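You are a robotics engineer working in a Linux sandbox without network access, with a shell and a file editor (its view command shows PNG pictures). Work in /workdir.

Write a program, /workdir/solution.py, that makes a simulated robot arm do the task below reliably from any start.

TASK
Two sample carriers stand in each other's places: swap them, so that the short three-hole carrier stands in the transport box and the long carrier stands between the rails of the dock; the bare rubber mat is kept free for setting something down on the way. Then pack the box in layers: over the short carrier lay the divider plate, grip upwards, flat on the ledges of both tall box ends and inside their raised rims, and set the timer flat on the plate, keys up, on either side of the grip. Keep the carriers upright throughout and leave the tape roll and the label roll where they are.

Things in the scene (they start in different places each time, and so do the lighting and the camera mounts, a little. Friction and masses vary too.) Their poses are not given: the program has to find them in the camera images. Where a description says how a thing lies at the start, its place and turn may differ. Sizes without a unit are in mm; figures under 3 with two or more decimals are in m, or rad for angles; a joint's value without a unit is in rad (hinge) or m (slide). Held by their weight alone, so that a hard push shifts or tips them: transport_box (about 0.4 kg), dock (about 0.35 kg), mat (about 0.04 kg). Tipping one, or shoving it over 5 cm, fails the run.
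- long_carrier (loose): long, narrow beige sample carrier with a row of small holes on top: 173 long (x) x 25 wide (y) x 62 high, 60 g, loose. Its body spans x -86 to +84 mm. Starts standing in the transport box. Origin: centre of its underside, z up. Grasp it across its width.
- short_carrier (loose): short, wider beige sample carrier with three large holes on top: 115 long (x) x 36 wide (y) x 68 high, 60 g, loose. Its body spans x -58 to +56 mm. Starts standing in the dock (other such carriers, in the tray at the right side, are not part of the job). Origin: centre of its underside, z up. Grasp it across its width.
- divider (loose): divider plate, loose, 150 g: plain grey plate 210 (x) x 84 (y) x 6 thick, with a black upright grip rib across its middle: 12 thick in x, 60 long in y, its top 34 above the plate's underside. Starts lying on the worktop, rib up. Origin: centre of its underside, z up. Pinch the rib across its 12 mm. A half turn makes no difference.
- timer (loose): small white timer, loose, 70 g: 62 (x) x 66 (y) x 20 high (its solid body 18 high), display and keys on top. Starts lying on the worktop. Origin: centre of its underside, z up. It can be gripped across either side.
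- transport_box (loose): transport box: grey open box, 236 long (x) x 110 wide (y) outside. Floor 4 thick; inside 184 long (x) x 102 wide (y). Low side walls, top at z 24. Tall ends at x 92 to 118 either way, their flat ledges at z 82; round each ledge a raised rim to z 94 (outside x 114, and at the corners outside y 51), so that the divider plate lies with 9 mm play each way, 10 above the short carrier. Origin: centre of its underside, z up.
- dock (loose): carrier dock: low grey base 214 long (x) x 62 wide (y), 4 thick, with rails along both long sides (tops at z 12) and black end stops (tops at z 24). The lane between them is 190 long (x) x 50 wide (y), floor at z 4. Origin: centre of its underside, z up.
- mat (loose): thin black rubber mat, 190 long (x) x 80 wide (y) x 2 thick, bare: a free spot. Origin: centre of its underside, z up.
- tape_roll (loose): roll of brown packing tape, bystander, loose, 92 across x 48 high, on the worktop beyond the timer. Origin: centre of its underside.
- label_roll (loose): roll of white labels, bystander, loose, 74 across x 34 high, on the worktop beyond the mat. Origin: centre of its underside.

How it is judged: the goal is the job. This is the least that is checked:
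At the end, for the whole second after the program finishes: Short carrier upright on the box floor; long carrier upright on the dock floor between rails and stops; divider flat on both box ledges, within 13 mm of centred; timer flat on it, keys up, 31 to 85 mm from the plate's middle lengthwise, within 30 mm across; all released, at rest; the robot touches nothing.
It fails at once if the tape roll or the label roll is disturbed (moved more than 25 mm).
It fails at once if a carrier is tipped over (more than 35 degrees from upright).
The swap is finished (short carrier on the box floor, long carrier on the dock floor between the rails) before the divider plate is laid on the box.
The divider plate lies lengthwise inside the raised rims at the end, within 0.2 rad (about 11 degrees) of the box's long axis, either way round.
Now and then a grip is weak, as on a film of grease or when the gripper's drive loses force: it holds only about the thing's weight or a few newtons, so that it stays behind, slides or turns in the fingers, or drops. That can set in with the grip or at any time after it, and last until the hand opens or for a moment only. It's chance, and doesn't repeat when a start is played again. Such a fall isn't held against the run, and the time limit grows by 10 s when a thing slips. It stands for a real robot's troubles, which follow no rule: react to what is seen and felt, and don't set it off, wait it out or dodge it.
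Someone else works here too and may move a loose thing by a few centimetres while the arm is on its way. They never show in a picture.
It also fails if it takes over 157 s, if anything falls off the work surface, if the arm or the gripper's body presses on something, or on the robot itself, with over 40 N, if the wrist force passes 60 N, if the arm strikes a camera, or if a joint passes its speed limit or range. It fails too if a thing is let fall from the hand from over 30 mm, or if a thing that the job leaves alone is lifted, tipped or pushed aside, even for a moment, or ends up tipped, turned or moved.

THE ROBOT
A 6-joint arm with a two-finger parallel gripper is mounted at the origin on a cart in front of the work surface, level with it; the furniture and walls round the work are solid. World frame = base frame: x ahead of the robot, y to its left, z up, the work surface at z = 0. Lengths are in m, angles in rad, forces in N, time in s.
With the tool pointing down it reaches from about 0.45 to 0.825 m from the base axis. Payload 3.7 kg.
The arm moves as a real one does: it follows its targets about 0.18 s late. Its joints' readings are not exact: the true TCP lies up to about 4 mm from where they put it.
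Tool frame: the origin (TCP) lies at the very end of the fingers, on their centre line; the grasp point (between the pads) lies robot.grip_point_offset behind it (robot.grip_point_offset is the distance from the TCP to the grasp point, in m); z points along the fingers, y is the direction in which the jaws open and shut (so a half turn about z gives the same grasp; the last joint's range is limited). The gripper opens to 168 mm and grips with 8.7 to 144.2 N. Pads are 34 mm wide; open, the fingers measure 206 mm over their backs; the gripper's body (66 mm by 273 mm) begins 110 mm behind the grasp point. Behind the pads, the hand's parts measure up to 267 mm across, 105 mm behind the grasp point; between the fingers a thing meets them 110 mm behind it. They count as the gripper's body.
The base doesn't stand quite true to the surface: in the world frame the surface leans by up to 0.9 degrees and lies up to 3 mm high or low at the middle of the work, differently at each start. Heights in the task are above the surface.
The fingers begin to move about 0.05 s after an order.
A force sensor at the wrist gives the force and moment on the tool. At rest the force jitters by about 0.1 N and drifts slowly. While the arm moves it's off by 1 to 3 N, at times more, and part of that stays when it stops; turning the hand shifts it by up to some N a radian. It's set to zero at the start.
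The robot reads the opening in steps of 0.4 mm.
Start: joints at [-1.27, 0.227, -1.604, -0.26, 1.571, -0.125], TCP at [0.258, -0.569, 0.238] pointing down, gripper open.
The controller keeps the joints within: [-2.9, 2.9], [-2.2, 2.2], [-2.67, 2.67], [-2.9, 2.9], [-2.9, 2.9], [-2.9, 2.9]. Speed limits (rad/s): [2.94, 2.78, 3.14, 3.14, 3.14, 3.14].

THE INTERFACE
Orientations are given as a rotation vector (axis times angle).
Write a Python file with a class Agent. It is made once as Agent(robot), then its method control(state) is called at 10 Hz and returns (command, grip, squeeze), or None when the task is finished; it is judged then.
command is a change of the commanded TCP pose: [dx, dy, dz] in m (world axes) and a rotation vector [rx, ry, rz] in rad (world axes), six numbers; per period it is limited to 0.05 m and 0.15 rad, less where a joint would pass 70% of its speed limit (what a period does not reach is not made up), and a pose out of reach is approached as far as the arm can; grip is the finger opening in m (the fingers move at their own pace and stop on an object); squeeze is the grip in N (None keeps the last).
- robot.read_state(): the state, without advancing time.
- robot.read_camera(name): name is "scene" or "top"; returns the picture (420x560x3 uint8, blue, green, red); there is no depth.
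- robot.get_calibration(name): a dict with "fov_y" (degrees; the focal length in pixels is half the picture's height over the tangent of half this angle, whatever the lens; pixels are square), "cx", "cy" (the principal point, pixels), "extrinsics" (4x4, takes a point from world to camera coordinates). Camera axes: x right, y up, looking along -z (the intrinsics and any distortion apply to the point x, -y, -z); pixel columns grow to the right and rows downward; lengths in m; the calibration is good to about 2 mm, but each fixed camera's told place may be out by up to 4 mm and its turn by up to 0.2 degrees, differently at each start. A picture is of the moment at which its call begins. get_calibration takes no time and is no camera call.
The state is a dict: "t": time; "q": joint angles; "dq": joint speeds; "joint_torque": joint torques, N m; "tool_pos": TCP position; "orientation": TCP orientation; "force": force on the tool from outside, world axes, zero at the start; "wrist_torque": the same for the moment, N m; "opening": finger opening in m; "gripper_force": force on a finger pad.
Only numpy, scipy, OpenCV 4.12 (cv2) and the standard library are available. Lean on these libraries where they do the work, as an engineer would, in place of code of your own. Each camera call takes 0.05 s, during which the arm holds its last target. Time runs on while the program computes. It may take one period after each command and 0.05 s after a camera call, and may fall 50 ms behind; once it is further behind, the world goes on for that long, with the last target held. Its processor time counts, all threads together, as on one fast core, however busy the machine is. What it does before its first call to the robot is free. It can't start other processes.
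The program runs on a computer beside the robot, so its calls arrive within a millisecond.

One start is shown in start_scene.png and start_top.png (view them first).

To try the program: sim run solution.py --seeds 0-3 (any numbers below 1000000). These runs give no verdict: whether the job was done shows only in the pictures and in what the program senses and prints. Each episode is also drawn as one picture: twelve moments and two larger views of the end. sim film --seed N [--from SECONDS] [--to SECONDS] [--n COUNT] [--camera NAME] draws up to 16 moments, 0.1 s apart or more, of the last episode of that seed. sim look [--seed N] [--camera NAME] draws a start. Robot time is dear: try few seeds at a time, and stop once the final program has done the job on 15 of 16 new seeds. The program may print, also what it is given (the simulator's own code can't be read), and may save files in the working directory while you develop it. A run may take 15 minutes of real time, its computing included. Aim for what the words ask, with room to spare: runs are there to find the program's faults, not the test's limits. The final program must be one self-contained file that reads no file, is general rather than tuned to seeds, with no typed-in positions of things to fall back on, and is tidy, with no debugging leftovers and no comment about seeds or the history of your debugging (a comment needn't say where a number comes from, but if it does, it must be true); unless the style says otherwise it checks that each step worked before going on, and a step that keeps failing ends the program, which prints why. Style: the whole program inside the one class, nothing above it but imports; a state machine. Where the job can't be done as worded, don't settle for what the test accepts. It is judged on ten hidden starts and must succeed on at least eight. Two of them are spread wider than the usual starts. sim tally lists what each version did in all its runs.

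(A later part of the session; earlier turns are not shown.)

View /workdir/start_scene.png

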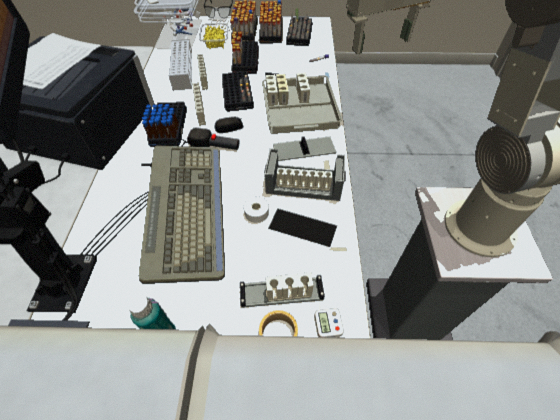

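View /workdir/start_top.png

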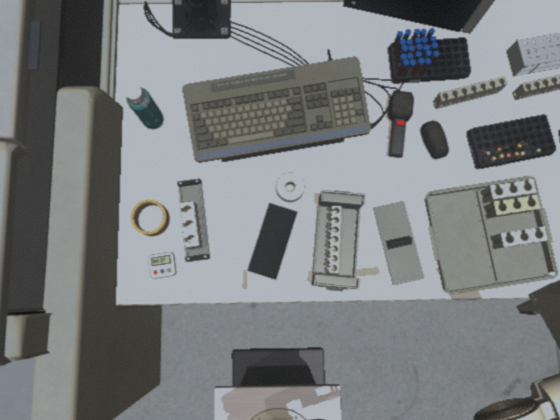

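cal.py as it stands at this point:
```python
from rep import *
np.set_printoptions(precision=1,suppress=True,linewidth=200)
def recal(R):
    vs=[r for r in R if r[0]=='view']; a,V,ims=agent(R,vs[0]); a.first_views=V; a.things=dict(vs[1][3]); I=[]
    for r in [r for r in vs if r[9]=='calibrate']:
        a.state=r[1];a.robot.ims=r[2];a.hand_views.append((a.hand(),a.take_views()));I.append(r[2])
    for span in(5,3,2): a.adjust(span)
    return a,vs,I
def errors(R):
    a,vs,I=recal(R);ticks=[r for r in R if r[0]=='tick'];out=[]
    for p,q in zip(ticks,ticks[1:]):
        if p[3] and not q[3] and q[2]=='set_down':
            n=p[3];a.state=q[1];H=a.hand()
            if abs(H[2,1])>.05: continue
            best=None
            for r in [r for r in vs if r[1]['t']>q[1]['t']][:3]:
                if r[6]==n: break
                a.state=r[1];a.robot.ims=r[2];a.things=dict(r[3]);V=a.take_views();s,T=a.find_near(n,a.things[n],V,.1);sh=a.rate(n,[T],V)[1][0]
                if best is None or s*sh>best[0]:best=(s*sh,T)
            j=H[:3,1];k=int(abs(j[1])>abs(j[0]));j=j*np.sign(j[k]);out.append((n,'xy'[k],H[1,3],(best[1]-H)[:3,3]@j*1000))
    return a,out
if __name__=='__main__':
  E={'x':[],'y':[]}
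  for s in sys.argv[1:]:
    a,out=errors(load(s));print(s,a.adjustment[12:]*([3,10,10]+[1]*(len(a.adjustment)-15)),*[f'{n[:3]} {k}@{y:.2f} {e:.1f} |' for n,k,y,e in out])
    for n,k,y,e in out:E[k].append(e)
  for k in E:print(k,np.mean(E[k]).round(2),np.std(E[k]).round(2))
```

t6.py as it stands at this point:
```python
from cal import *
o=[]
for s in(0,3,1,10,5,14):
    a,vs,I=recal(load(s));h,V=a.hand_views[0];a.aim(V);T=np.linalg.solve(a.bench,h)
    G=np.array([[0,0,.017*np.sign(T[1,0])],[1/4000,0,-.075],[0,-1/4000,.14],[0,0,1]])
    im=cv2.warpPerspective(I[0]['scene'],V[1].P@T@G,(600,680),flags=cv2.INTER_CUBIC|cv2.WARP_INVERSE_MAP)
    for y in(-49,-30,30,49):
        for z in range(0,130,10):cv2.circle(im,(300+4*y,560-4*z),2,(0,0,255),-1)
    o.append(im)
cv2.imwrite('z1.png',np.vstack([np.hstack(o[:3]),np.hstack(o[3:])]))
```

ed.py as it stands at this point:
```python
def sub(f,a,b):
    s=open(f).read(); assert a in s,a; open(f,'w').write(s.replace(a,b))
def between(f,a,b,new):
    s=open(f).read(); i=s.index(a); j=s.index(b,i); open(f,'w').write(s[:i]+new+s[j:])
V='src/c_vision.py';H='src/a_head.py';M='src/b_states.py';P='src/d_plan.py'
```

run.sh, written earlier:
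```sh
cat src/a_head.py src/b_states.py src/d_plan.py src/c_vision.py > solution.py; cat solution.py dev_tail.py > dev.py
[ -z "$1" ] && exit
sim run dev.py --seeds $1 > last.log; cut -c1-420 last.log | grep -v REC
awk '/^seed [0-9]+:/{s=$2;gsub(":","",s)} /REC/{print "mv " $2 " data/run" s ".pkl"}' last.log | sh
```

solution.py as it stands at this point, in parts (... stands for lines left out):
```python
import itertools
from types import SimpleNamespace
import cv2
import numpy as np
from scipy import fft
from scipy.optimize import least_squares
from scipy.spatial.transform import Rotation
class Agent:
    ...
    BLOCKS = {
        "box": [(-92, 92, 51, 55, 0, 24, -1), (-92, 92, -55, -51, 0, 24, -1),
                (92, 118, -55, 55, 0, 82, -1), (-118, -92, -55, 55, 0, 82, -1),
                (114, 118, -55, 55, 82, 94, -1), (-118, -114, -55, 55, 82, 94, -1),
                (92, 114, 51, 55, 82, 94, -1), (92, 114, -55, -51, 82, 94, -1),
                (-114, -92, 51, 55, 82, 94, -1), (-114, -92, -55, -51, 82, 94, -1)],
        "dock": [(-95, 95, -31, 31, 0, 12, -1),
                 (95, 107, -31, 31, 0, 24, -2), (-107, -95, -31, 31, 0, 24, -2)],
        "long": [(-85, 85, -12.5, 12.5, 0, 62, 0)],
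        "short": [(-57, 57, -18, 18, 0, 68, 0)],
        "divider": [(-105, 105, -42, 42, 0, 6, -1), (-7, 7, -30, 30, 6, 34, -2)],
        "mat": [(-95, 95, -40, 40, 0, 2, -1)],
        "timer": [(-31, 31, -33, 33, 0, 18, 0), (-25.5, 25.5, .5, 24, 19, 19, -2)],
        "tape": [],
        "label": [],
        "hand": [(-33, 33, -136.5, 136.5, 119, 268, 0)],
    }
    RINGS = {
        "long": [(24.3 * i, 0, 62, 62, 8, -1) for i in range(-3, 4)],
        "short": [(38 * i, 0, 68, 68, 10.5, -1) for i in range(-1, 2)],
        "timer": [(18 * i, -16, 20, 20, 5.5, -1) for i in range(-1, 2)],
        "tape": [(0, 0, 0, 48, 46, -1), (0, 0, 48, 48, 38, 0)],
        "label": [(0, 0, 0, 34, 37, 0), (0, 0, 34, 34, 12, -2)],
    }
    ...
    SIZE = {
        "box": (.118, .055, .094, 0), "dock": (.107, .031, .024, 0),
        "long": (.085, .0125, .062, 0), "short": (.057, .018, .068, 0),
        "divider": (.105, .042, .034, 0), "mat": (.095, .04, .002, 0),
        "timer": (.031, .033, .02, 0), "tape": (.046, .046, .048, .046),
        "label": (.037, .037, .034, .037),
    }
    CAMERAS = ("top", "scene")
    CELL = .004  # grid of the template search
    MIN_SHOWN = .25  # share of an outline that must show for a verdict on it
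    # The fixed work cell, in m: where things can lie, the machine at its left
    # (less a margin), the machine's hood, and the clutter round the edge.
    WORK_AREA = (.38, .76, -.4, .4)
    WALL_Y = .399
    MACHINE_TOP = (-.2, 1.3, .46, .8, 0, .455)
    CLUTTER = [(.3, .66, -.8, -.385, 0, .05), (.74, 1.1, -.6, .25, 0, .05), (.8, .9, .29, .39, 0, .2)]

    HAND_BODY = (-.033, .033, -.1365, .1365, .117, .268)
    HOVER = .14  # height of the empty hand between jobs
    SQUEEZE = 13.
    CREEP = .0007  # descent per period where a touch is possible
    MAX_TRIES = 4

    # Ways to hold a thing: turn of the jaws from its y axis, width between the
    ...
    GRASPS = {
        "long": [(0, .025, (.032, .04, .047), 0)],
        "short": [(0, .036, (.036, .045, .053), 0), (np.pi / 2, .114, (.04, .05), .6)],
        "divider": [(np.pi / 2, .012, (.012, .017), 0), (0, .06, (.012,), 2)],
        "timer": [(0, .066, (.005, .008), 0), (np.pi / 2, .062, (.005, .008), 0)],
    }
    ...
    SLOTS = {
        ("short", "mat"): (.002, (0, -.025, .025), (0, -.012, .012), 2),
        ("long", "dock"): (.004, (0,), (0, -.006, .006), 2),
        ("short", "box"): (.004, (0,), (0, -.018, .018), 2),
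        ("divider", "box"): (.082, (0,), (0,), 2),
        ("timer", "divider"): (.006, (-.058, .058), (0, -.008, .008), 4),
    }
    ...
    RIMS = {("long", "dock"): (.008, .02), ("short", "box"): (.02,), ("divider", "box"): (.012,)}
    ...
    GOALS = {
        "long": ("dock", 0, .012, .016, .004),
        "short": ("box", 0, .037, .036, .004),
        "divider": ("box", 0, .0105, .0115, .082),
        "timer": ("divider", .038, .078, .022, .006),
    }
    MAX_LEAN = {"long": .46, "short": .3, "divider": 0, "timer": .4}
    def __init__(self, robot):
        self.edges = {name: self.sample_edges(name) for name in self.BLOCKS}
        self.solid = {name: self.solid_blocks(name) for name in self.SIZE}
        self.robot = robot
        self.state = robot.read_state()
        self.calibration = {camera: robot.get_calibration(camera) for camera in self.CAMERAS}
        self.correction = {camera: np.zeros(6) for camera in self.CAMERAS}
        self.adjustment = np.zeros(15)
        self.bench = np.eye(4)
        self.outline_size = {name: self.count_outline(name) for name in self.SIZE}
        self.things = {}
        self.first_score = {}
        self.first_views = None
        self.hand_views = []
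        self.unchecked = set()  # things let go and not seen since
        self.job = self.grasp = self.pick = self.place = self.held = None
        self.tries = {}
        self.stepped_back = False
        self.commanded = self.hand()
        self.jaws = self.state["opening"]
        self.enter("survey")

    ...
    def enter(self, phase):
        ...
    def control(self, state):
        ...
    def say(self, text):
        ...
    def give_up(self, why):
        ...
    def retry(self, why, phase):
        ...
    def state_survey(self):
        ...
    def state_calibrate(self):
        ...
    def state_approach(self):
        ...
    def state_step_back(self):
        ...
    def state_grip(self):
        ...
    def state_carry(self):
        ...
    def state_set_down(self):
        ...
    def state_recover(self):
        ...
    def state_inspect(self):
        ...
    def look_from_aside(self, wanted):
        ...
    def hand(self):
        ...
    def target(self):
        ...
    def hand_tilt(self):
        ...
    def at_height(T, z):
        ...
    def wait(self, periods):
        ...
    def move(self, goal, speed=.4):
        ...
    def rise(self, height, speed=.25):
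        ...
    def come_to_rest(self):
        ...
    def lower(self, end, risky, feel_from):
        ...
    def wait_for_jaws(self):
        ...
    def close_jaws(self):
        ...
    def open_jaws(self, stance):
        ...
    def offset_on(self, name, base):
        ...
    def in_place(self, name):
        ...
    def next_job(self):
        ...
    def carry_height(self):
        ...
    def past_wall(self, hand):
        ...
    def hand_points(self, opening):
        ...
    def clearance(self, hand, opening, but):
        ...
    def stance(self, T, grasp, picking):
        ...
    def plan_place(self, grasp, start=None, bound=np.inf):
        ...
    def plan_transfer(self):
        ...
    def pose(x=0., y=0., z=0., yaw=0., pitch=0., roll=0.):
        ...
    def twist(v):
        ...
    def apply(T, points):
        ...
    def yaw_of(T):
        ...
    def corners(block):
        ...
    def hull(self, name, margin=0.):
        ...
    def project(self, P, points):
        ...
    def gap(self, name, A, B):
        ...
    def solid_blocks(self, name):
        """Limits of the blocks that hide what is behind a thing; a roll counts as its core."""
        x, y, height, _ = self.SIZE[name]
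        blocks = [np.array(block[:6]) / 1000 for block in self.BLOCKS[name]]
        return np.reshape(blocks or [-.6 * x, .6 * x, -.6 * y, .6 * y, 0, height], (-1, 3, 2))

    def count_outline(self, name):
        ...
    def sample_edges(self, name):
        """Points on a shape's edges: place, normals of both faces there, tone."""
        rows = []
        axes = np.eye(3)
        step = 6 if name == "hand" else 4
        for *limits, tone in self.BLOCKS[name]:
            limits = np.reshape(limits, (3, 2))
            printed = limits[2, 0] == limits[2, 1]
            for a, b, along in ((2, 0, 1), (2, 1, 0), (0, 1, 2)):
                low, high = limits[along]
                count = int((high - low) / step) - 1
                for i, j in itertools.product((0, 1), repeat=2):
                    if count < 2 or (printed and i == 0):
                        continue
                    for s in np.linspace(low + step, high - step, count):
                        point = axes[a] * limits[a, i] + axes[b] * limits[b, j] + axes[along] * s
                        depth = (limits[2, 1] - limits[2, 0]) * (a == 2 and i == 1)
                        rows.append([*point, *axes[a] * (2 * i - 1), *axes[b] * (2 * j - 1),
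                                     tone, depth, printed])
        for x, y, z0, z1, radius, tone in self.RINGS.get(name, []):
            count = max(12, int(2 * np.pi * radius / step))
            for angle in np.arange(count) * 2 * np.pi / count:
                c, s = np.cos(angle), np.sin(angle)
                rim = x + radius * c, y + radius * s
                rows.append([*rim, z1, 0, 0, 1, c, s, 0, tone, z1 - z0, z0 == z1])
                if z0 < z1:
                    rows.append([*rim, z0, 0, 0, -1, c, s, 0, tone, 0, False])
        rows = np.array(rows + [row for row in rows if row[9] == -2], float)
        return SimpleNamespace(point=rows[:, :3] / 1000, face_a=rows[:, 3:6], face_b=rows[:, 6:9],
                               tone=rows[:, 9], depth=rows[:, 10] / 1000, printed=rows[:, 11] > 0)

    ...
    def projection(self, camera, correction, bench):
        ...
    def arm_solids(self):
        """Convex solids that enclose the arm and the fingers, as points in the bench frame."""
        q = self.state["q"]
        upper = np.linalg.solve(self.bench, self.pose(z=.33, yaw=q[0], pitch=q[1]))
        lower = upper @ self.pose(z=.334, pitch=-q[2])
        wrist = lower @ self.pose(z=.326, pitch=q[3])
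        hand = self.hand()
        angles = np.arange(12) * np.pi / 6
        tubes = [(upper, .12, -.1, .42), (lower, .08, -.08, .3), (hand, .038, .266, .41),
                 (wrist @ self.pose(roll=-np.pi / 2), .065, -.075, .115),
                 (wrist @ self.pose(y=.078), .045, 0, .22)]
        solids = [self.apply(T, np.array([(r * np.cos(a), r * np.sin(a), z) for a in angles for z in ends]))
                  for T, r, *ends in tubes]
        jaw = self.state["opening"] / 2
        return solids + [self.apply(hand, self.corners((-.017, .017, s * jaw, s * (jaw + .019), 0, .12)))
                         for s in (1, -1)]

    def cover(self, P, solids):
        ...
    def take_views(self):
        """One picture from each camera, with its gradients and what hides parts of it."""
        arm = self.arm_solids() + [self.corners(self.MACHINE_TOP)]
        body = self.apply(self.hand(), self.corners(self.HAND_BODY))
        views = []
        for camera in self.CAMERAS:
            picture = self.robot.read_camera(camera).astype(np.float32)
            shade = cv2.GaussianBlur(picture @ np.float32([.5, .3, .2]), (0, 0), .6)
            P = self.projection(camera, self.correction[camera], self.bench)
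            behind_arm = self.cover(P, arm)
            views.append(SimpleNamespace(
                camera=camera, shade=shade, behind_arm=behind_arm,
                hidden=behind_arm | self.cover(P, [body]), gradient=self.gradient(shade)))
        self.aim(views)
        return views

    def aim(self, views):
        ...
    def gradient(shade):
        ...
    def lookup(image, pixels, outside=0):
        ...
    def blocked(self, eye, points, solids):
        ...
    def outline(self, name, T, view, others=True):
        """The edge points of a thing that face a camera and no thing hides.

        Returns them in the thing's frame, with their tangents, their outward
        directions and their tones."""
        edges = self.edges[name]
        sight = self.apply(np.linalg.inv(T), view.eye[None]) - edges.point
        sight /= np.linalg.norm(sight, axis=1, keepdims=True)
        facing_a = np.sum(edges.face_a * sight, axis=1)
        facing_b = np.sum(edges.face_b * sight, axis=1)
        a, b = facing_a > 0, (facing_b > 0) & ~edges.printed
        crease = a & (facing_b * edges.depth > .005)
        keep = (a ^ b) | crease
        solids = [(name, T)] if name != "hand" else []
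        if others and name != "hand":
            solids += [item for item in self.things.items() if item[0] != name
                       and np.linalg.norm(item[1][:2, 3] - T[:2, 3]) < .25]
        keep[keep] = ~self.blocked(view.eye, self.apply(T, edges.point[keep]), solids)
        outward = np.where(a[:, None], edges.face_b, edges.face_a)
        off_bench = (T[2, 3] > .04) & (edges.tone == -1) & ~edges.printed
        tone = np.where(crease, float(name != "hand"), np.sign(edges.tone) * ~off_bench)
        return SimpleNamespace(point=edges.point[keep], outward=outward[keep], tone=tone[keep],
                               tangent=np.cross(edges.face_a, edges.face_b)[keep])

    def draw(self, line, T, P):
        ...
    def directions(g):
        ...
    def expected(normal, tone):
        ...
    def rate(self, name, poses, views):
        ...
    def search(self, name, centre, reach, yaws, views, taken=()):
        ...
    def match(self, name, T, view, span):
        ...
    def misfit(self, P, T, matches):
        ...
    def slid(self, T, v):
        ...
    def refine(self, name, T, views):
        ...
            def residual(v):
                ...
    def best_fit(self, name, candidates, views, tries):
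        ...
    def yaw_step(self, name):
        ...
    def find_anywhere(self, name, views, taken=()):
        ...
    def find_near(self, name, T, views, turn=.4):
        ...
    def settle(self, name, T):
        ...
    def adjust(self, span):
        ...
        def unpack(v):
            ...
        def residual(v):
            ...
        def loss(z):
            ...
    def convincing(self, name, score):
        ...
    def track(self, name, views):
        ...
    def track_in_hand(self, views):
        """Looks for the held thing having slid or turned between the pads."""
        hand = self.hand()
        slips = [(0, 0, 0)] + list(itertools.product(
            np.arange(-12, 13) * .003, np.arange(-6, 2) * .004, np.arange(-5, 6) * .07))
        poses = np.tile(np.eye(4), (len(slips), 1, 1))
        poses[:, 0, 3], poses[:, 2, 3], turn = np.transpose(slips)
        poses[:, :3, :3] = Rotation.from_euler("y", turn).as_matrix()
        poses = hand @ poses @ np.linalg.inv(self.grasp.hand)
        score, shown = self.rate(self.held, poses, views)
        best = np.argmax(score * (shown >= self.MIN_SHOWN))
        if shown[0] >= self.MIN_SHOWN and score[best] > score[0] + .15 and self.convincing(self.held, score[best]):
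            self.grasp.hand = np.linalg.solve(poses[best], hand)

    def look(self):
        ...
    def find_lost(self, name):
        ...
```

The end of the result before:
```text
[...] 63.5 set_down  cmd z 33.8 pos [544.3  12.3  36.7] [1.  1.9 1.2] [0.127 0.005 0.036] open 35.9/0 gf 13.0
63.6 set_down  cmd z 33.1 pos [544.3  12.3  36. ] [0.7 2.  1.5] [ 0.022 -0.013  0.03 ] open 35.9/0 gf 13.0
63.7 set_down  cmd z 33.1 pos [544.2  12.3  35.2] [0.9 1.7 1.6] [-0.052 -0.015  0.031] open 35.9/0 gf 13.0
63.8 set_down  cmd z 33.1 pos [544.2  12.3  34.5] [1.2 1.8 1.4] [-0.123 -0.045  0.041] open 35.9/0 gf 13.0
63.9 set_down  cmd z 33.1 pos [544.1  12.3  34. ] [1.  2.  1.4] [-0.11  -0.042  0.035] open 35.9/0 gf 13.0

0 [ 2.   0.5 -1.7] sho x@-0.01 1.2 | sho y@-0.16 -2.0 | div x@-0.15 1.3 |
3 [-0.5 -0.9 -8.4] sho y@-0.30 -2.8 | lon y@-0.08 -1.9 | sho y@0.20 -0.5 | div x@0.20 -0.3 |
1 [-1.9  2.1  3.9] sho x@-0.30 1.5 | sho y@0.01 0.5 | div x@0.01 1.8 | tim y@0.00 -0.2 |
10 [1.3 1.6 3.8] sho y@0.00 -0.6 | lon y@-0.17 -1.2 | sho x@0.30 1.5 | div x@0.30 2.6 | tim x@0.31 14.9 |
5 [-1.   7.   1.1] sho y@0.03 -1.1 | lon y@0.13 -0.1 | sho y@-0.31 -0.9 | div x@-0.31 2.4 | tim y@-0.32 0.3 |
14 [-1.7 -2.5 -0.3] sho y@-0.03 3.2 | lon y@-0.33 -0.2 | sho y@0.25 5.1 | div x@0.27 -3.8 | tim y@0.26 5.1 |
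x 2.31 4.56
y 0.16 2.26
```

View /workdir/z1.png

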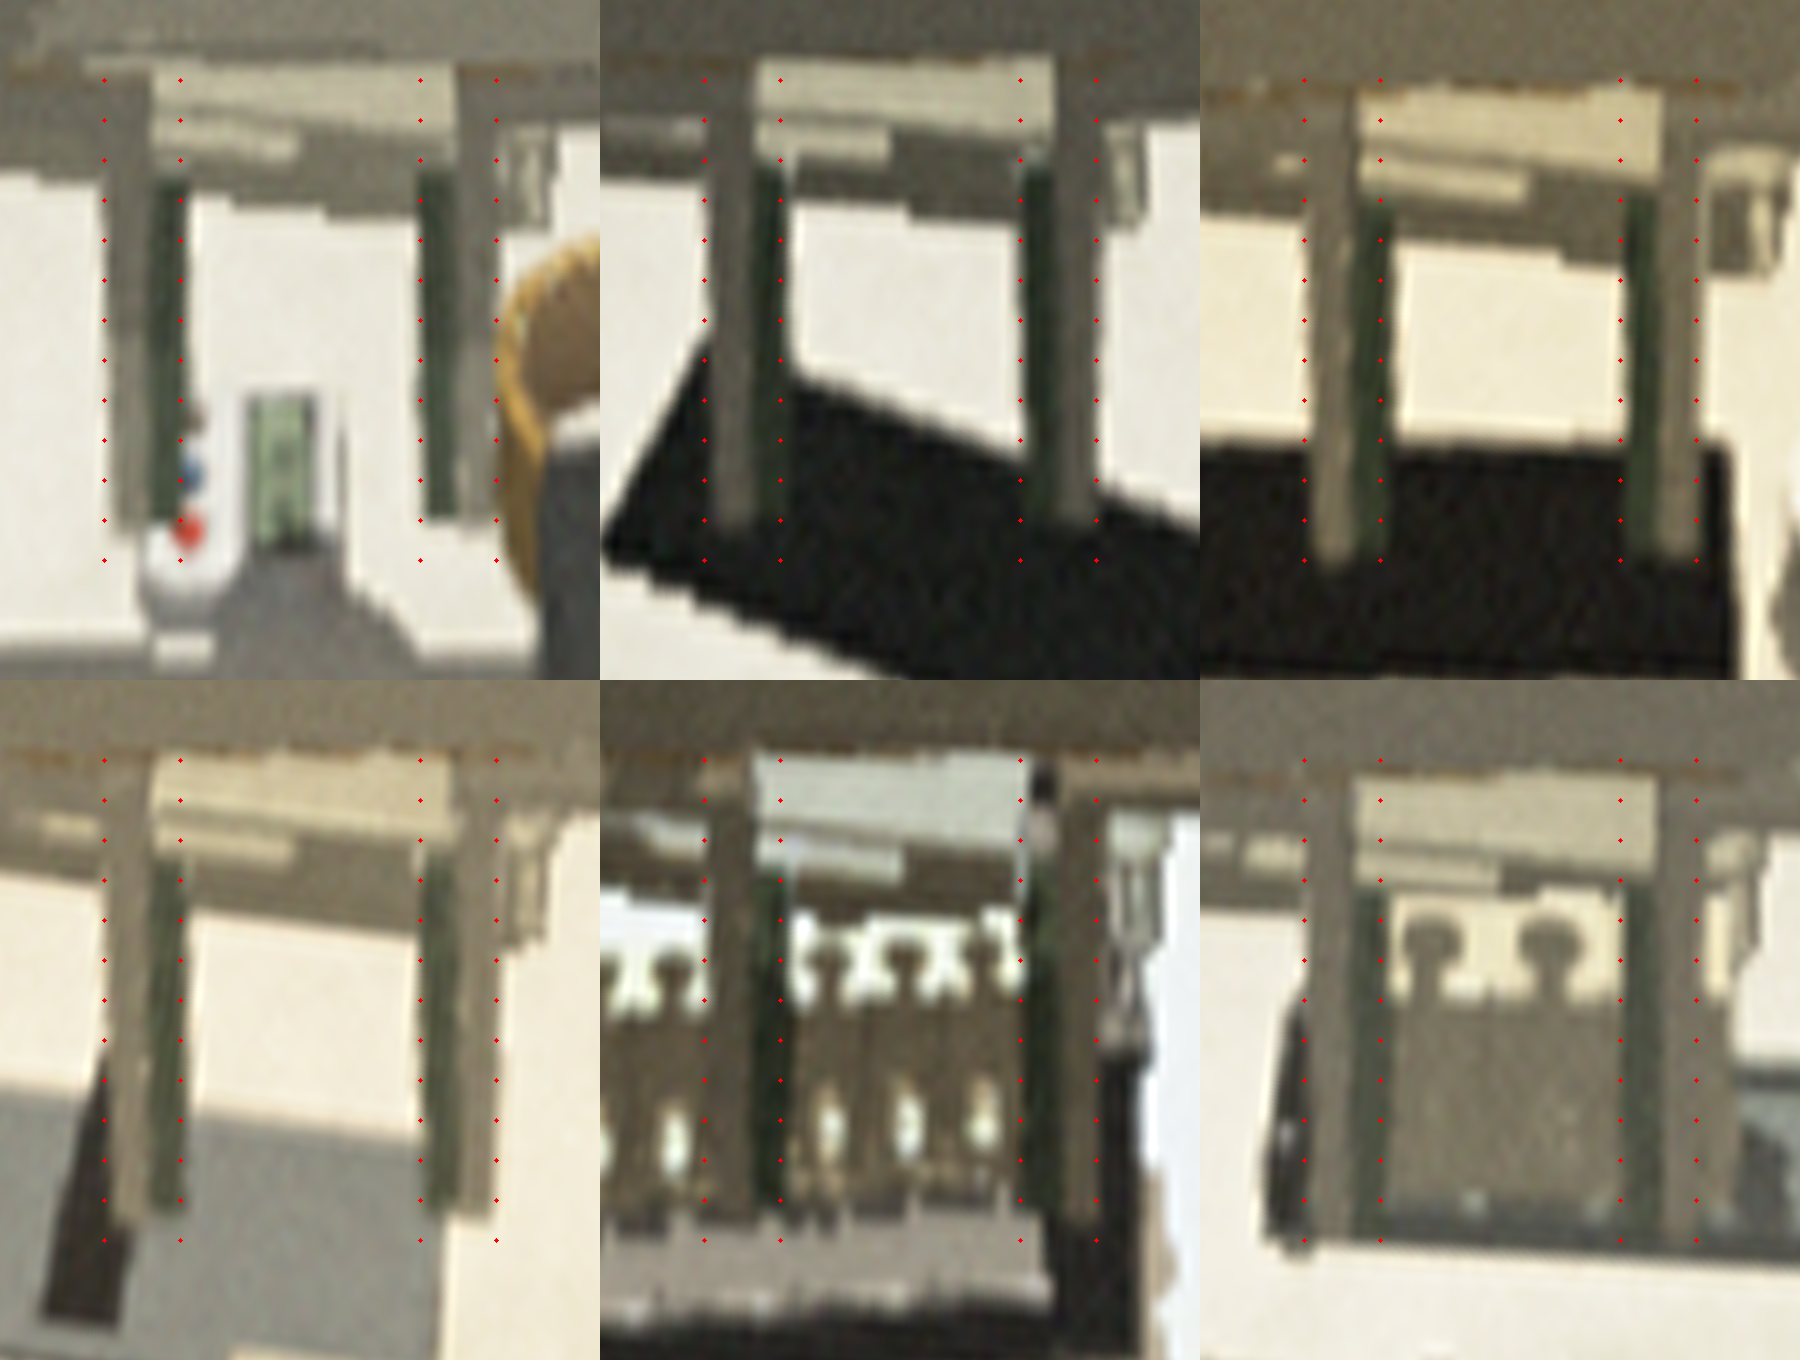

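```bash
cd /workdir; export OMP_NUM_THREADS=1 OPENBLAS_NUM_THREADS=1
cat > t6.py <<'E'
from cal import *
o=[];o2=[];o3=[]
for s in(0,3,1,10,5,14):
    a,vs,I=recal(load(s));a.correction={c:np.zeros(6) for c in a.CAMERAS}
    h,V=a.hand_views[0];a.aim(V);T=np.linalg.solve(a.bench,h)
    G=np.array([[0,0,-.033],[1/2500,0,-.16],[0,-1/2500,.32],[0,0,1]])
    o.append(cv2.warpPerspective(I[0]['scene'],V[1].P@T@G,(800,900),flags=cv2.INTER_CUBIC|cv2.WARP_INVERSE_MAP))
    G=np.array([[0,0,-.017],[1/2500,0,-.16],[0,-1/2500,.32],[0,0,1]])
    o2.append(cv2.warpPerspective(I[0]['scene'],V[1].P@T@G,(800,900),flags=cv2.INTER_CUBIC|cv2.WARP_INVERSE_MAP))
    h,V=a.hand_views[1];a.aim(V);T=np.linalg.solve(a.bench,h)
    G=np.array([[1/2500,0,-.16],[0,0,.1365],[0,-1/2500,.32],[0,0,1]])
    o3.append(cv2.warpPerspective(I[1]['scene'],V[1].P@T@G,(800,900),flags=cv2.INTER_CUBIC|cv2.WARP_INVERSE_MAP))
out=[]
for L in(o,o2,o3):
    im=np.mean(L,0).astype('u1')
    for z in range(-20,320,10):
        for y in(-136.5,-49,-33,0,33,49,136.5):cv2.circle(im,(int(400+2.5*y),int(800-2.5*z)),2,(0,0,255) if z%50 else (255,0,0),-1)
    out.append(im)
cv2.imwrite('z1.png',np.hstack(out))
E
python3 t6.py
```

View /workdir/z1.png

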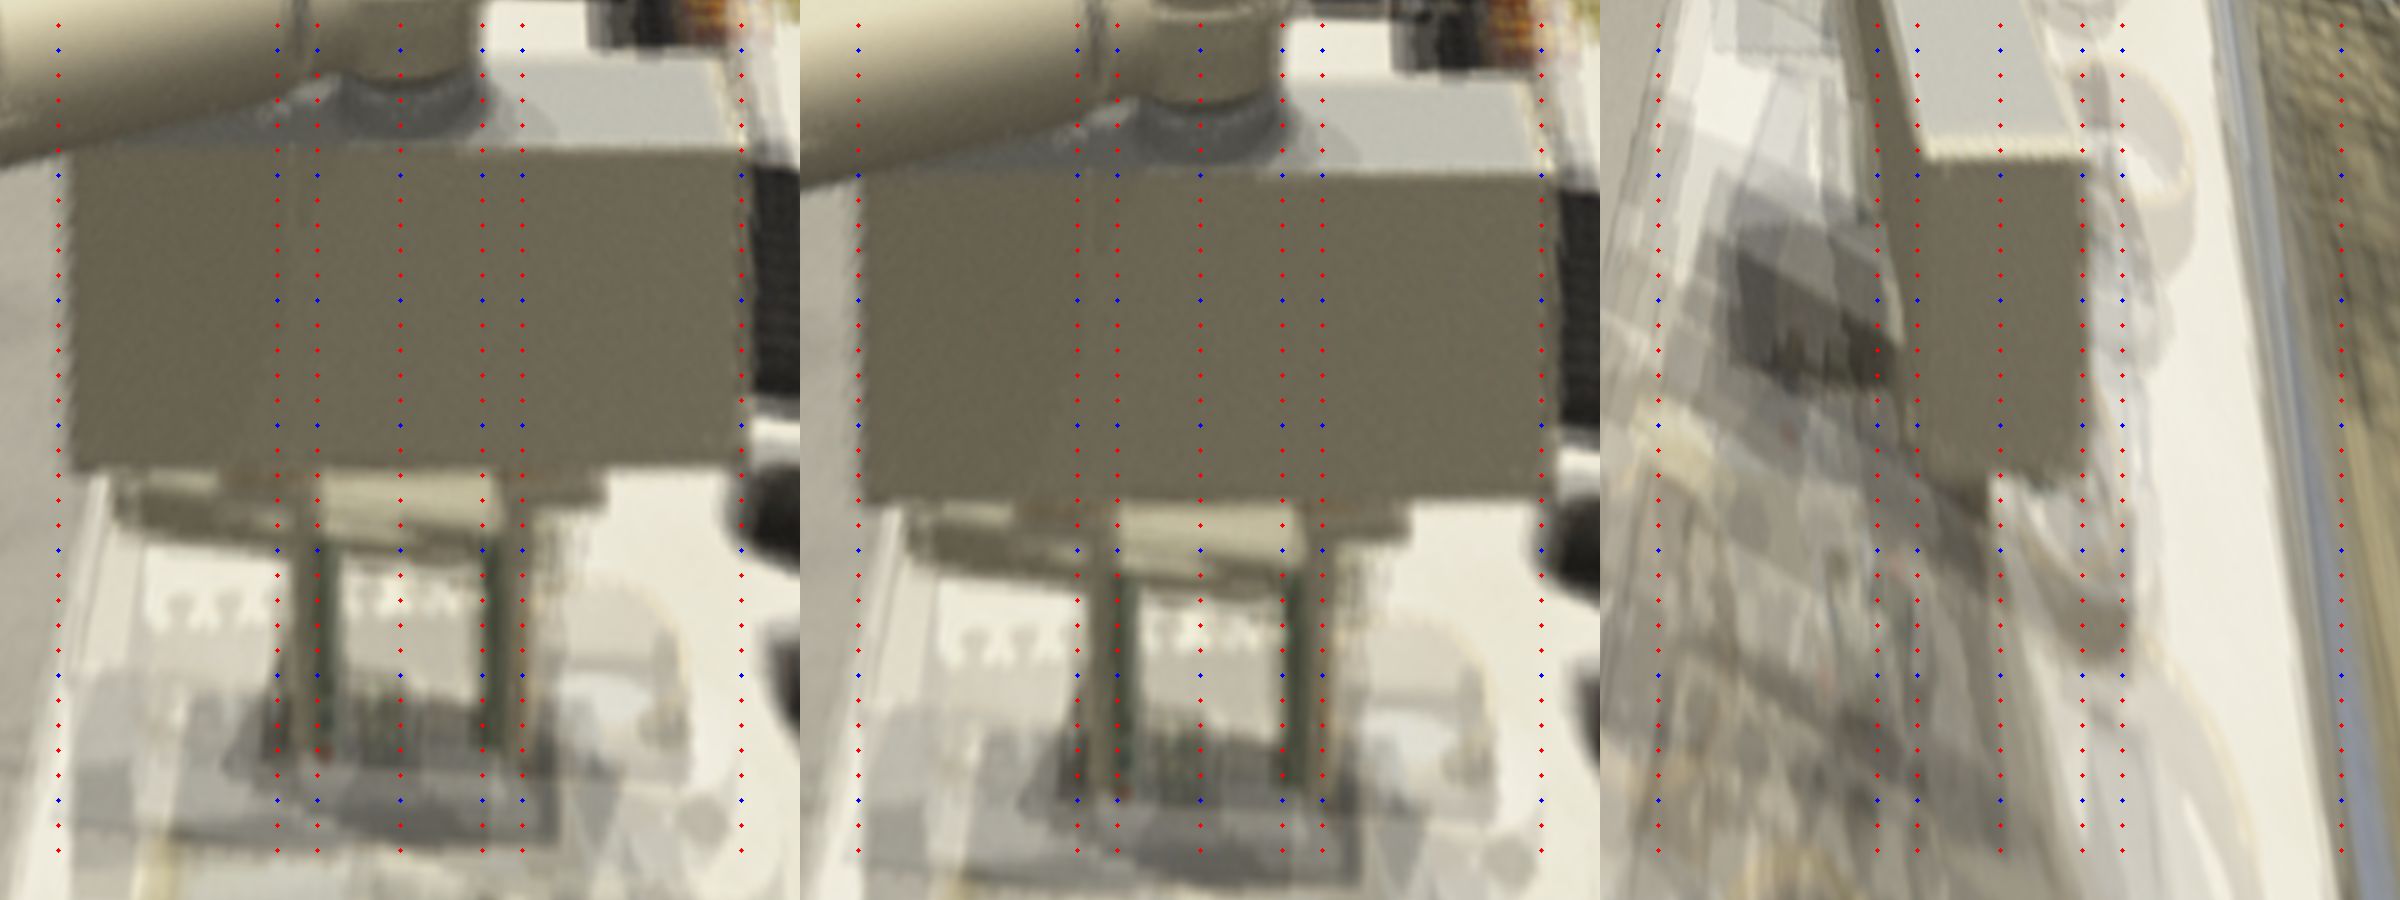

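```bash
cd /workdir; export OMP_NUM_THREADS=1 OPENBLAS_NUM_THREADS=1
python3 - <<'E'
from ed import *
sub(H,'"hand": [(-33, 33, -136.5, 136.5, 119, 268, 0)],','"hand": [(-33, 33, -136.5, 136.5, 131, 258, 0),\n                 (-17, 17, 30, 49, 0, 95, 0), (-17, 17, -49, -30, 0, 95, 0)],  # opened to 60 mm')
sub(H,'.1365, .117, .268)','.1365, .1215, .26)')
sub(H,'(-7, 7, -30, 30, 6, 34, -2)','(-8, 8, -30, 30, 6, 34, -2)')
sub(V,'''        solids = [self.apply(T, np.array([(r * np.cos(a), r * np.sin(a), z) for a in angles for z in ends]))
                  for T, r, *ends in tubes]
        jaw = self.state["opening"] / 2
        return solids + [self.apply(hand, self.corners((-.017, .017, s * jaw, s * (jaw + .019), 0, .12)))
                         for s in (1, -1)]
''','''        return [self.apply(T, np.array([(r * np.cos(a), r * np.sin(a), z) for a in angles for z in ends]))
                for T, r, *ends in tubes]

    def hand_solids(self):
        jaw = self.state["opening"] / 2
        fingers = [(-.017, .017, s * jaw, s * (jaw + .019), 0, .125) for s in (1, -1)]
        return [self.apply(self.hand(), self.corners(block)) for block in [self.HAND_BODY, *fingers]]
''')
sub(V,'enclose the arm and the fingers,','enclose the arm,')
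sub(V,'''        hand = self.hand()
        angles = np.arange(12)''','''        angles = np.arange(12)''')
sub(V,'(hand, .038, .266, .41)','(self.hand(), .038, .258, .41)')
sub(V,'''        body = self.apply(self.hand(), self.corners(self.HAND_BODY))
''','')
sub(V,'self.cover(P, [body])','self.cover(P, self.hand_solids())')
sub(V,'''        solids = [(name, T)] if name != "hand" else []
''','''        solids = [(name, T)]
''')
sub(V,'''        x, y, height, _ = self.SIZE[name]
        blocks = [np.array(block[:6]) / 1000 for block in self.BLOCKS[name]]
        return np.reshape(blocks or [-.6 * x, .6 * x, -.6 * y, .6 * y, 0, height], (-1, 3, 2))''','''        if self.BLOCKS[name]:
            return np.array(self.BLOCKS[name])[:, :6].reshape(-1, 3, 2) / 1000
        x, y, height, _ = self.SIZE[name]
        return np.array([[[-.6 * x, .6 * x], [-.6 * y, .6 * y], [0, height]]])''')
sub(M,'self.solid_blocks(name) for name in self.SIZE','self.solid_blocks(name) for name in self.BLOCKS')
sub(V,'step = 6 if name == "hand" else 4','step = 4')
E
sh run.sh; python3 cal.py 0 3 1 10 5 14
cat > t6.py <<'E'
from cal import *
o=[]
for s in(0,3,1,10,5,14):
    a,vs,I=recal(load(s));t=''
    for k,(h,V) in enumerate(a.hand_views):
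      a.aim(V);T=np.linalg.solve(a.bench,h)
      if s in(3,14):o.append(hcat(overlay(a,V,I[k],{'hand':T},z=3,crop={'top':(170,120,400,290),'scene':(200,20,380,290)})))
      for w in V:
        m=a.match('hand',T,w,2);e=a.misfit(w.P,T,m);z=m[0][:,2];top=z>.2575;bot=abs(z-.131)<.0005
        t+=f' | {w.camera} '+' '.join(f'{np.median(e[k]):.1f}' if k.any() else '-' for k in(top&(abs(m[0][:,0])>.0329),top&(abs(m[0][:,1])>.136),bot,(z>.132)&~top,z<.0001,(z>0)&(z<.1)))
    print(s,t)
cv2.imwrite('z1.png',np.vstack([np.hstack(o[:2]),np.hstack(o[2:])]))
E
python3 t6.py
```

View /workdir/z1.png

```text
0 [-2.5  5.1 -2.5] sho x@-0.01 0.7 | sho y@-0.16 -0.7 | div x@-0.15 0.2 |
3 [-4.8  3.1 -9.3] sho y@-0.30 -1.4 | lon y@-0.08 0.3 | sho y@0.20 1.9 | div x@0.20 -0.5 |
1 [-2.4  2.3  3.7] sho x@-0.30 1.0 | sho y@0.01 0.7 | div x@0.01 1.1 | tim y@0.00 -0.1 |
10 [-1.8  5.   3.5] sho y@0.00 0.4 | lon y@-0.17 -0.4 | sho x@0.30 1.0 | div x@0.30 0.5 | tim x@0.31 14.5 |
5 [-3.  10.6 -0.3] sho y@0.03 -0.0 | lon y@0.13 0.9 | sho y@-0.31 -0.2 | div x@-0.31 0.2 | tim y@-0.32 0.8 |
14 [-2.6 -1.6 -0.6] sho y@-0.03 1.0 | lon y@-0.33 -3.0 | sho y@0.25 2.8 | div x@0.27 -3.1 | tim y@0.26 2.8 |
x 1.55 4.48
y 0.36 1.42
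0  | top 0.1 -1.2 0.6 -0.4 - - | scene 0.4 -0.0 -0.2 -0.1 0.1 0.1 | top 0.1 0.1 0.0 0.3 - - | scene -0.2 0.2 -0.2 0.0 0.4 0.4
3  | top -0.0 -1.3 0.6 0.0 - - | scene 0.7 -1.5 0.1 -0.0 0.6 0.0 | top -0.2 0.5 0.2 0.2 - - | scene -0.5 -0.2 -0.0 0.3 0.4 0.1
1  | top -0.2 -0.9 0.3 0.5 - - | scene 0.2 -0.2 -0.6 -0.0 0.0 0.0 | top -0.3 -1.2 0.1 0.3 - - | scene -0.4 0.2 0.0 0.0 0.7 0.4
10  | top 0.1 -0.6 0.5 0.7 - - | scene 0.6 -1.3 -0.6 -0.3 0.2 0.0 | top -0.2 -0.6 -0.3 0.5 - - | scene -0.3 -0.2 -0.2 0.0 0.4 0.6
5  | top -0.3 -0.8 0.4 0.7 - - | scene 0.3 -0.5 -0.1 0.1 -0.3 0.0 | top -0.4 -1.4 0.1 -0.6 - - | scene -0.4 -0.3 -0.1 0.3 0.4 0.6
14  | top -0.9 -1.1 0.0 -0.1 - - | scene 0.6 -0.4 -0.4 -0.0 -0.2 -0.0 | top -0.5 0.8 0.2 -0.6 - - | scene -0.3 0.1 -0.0 0.2 0.4 0.7
```

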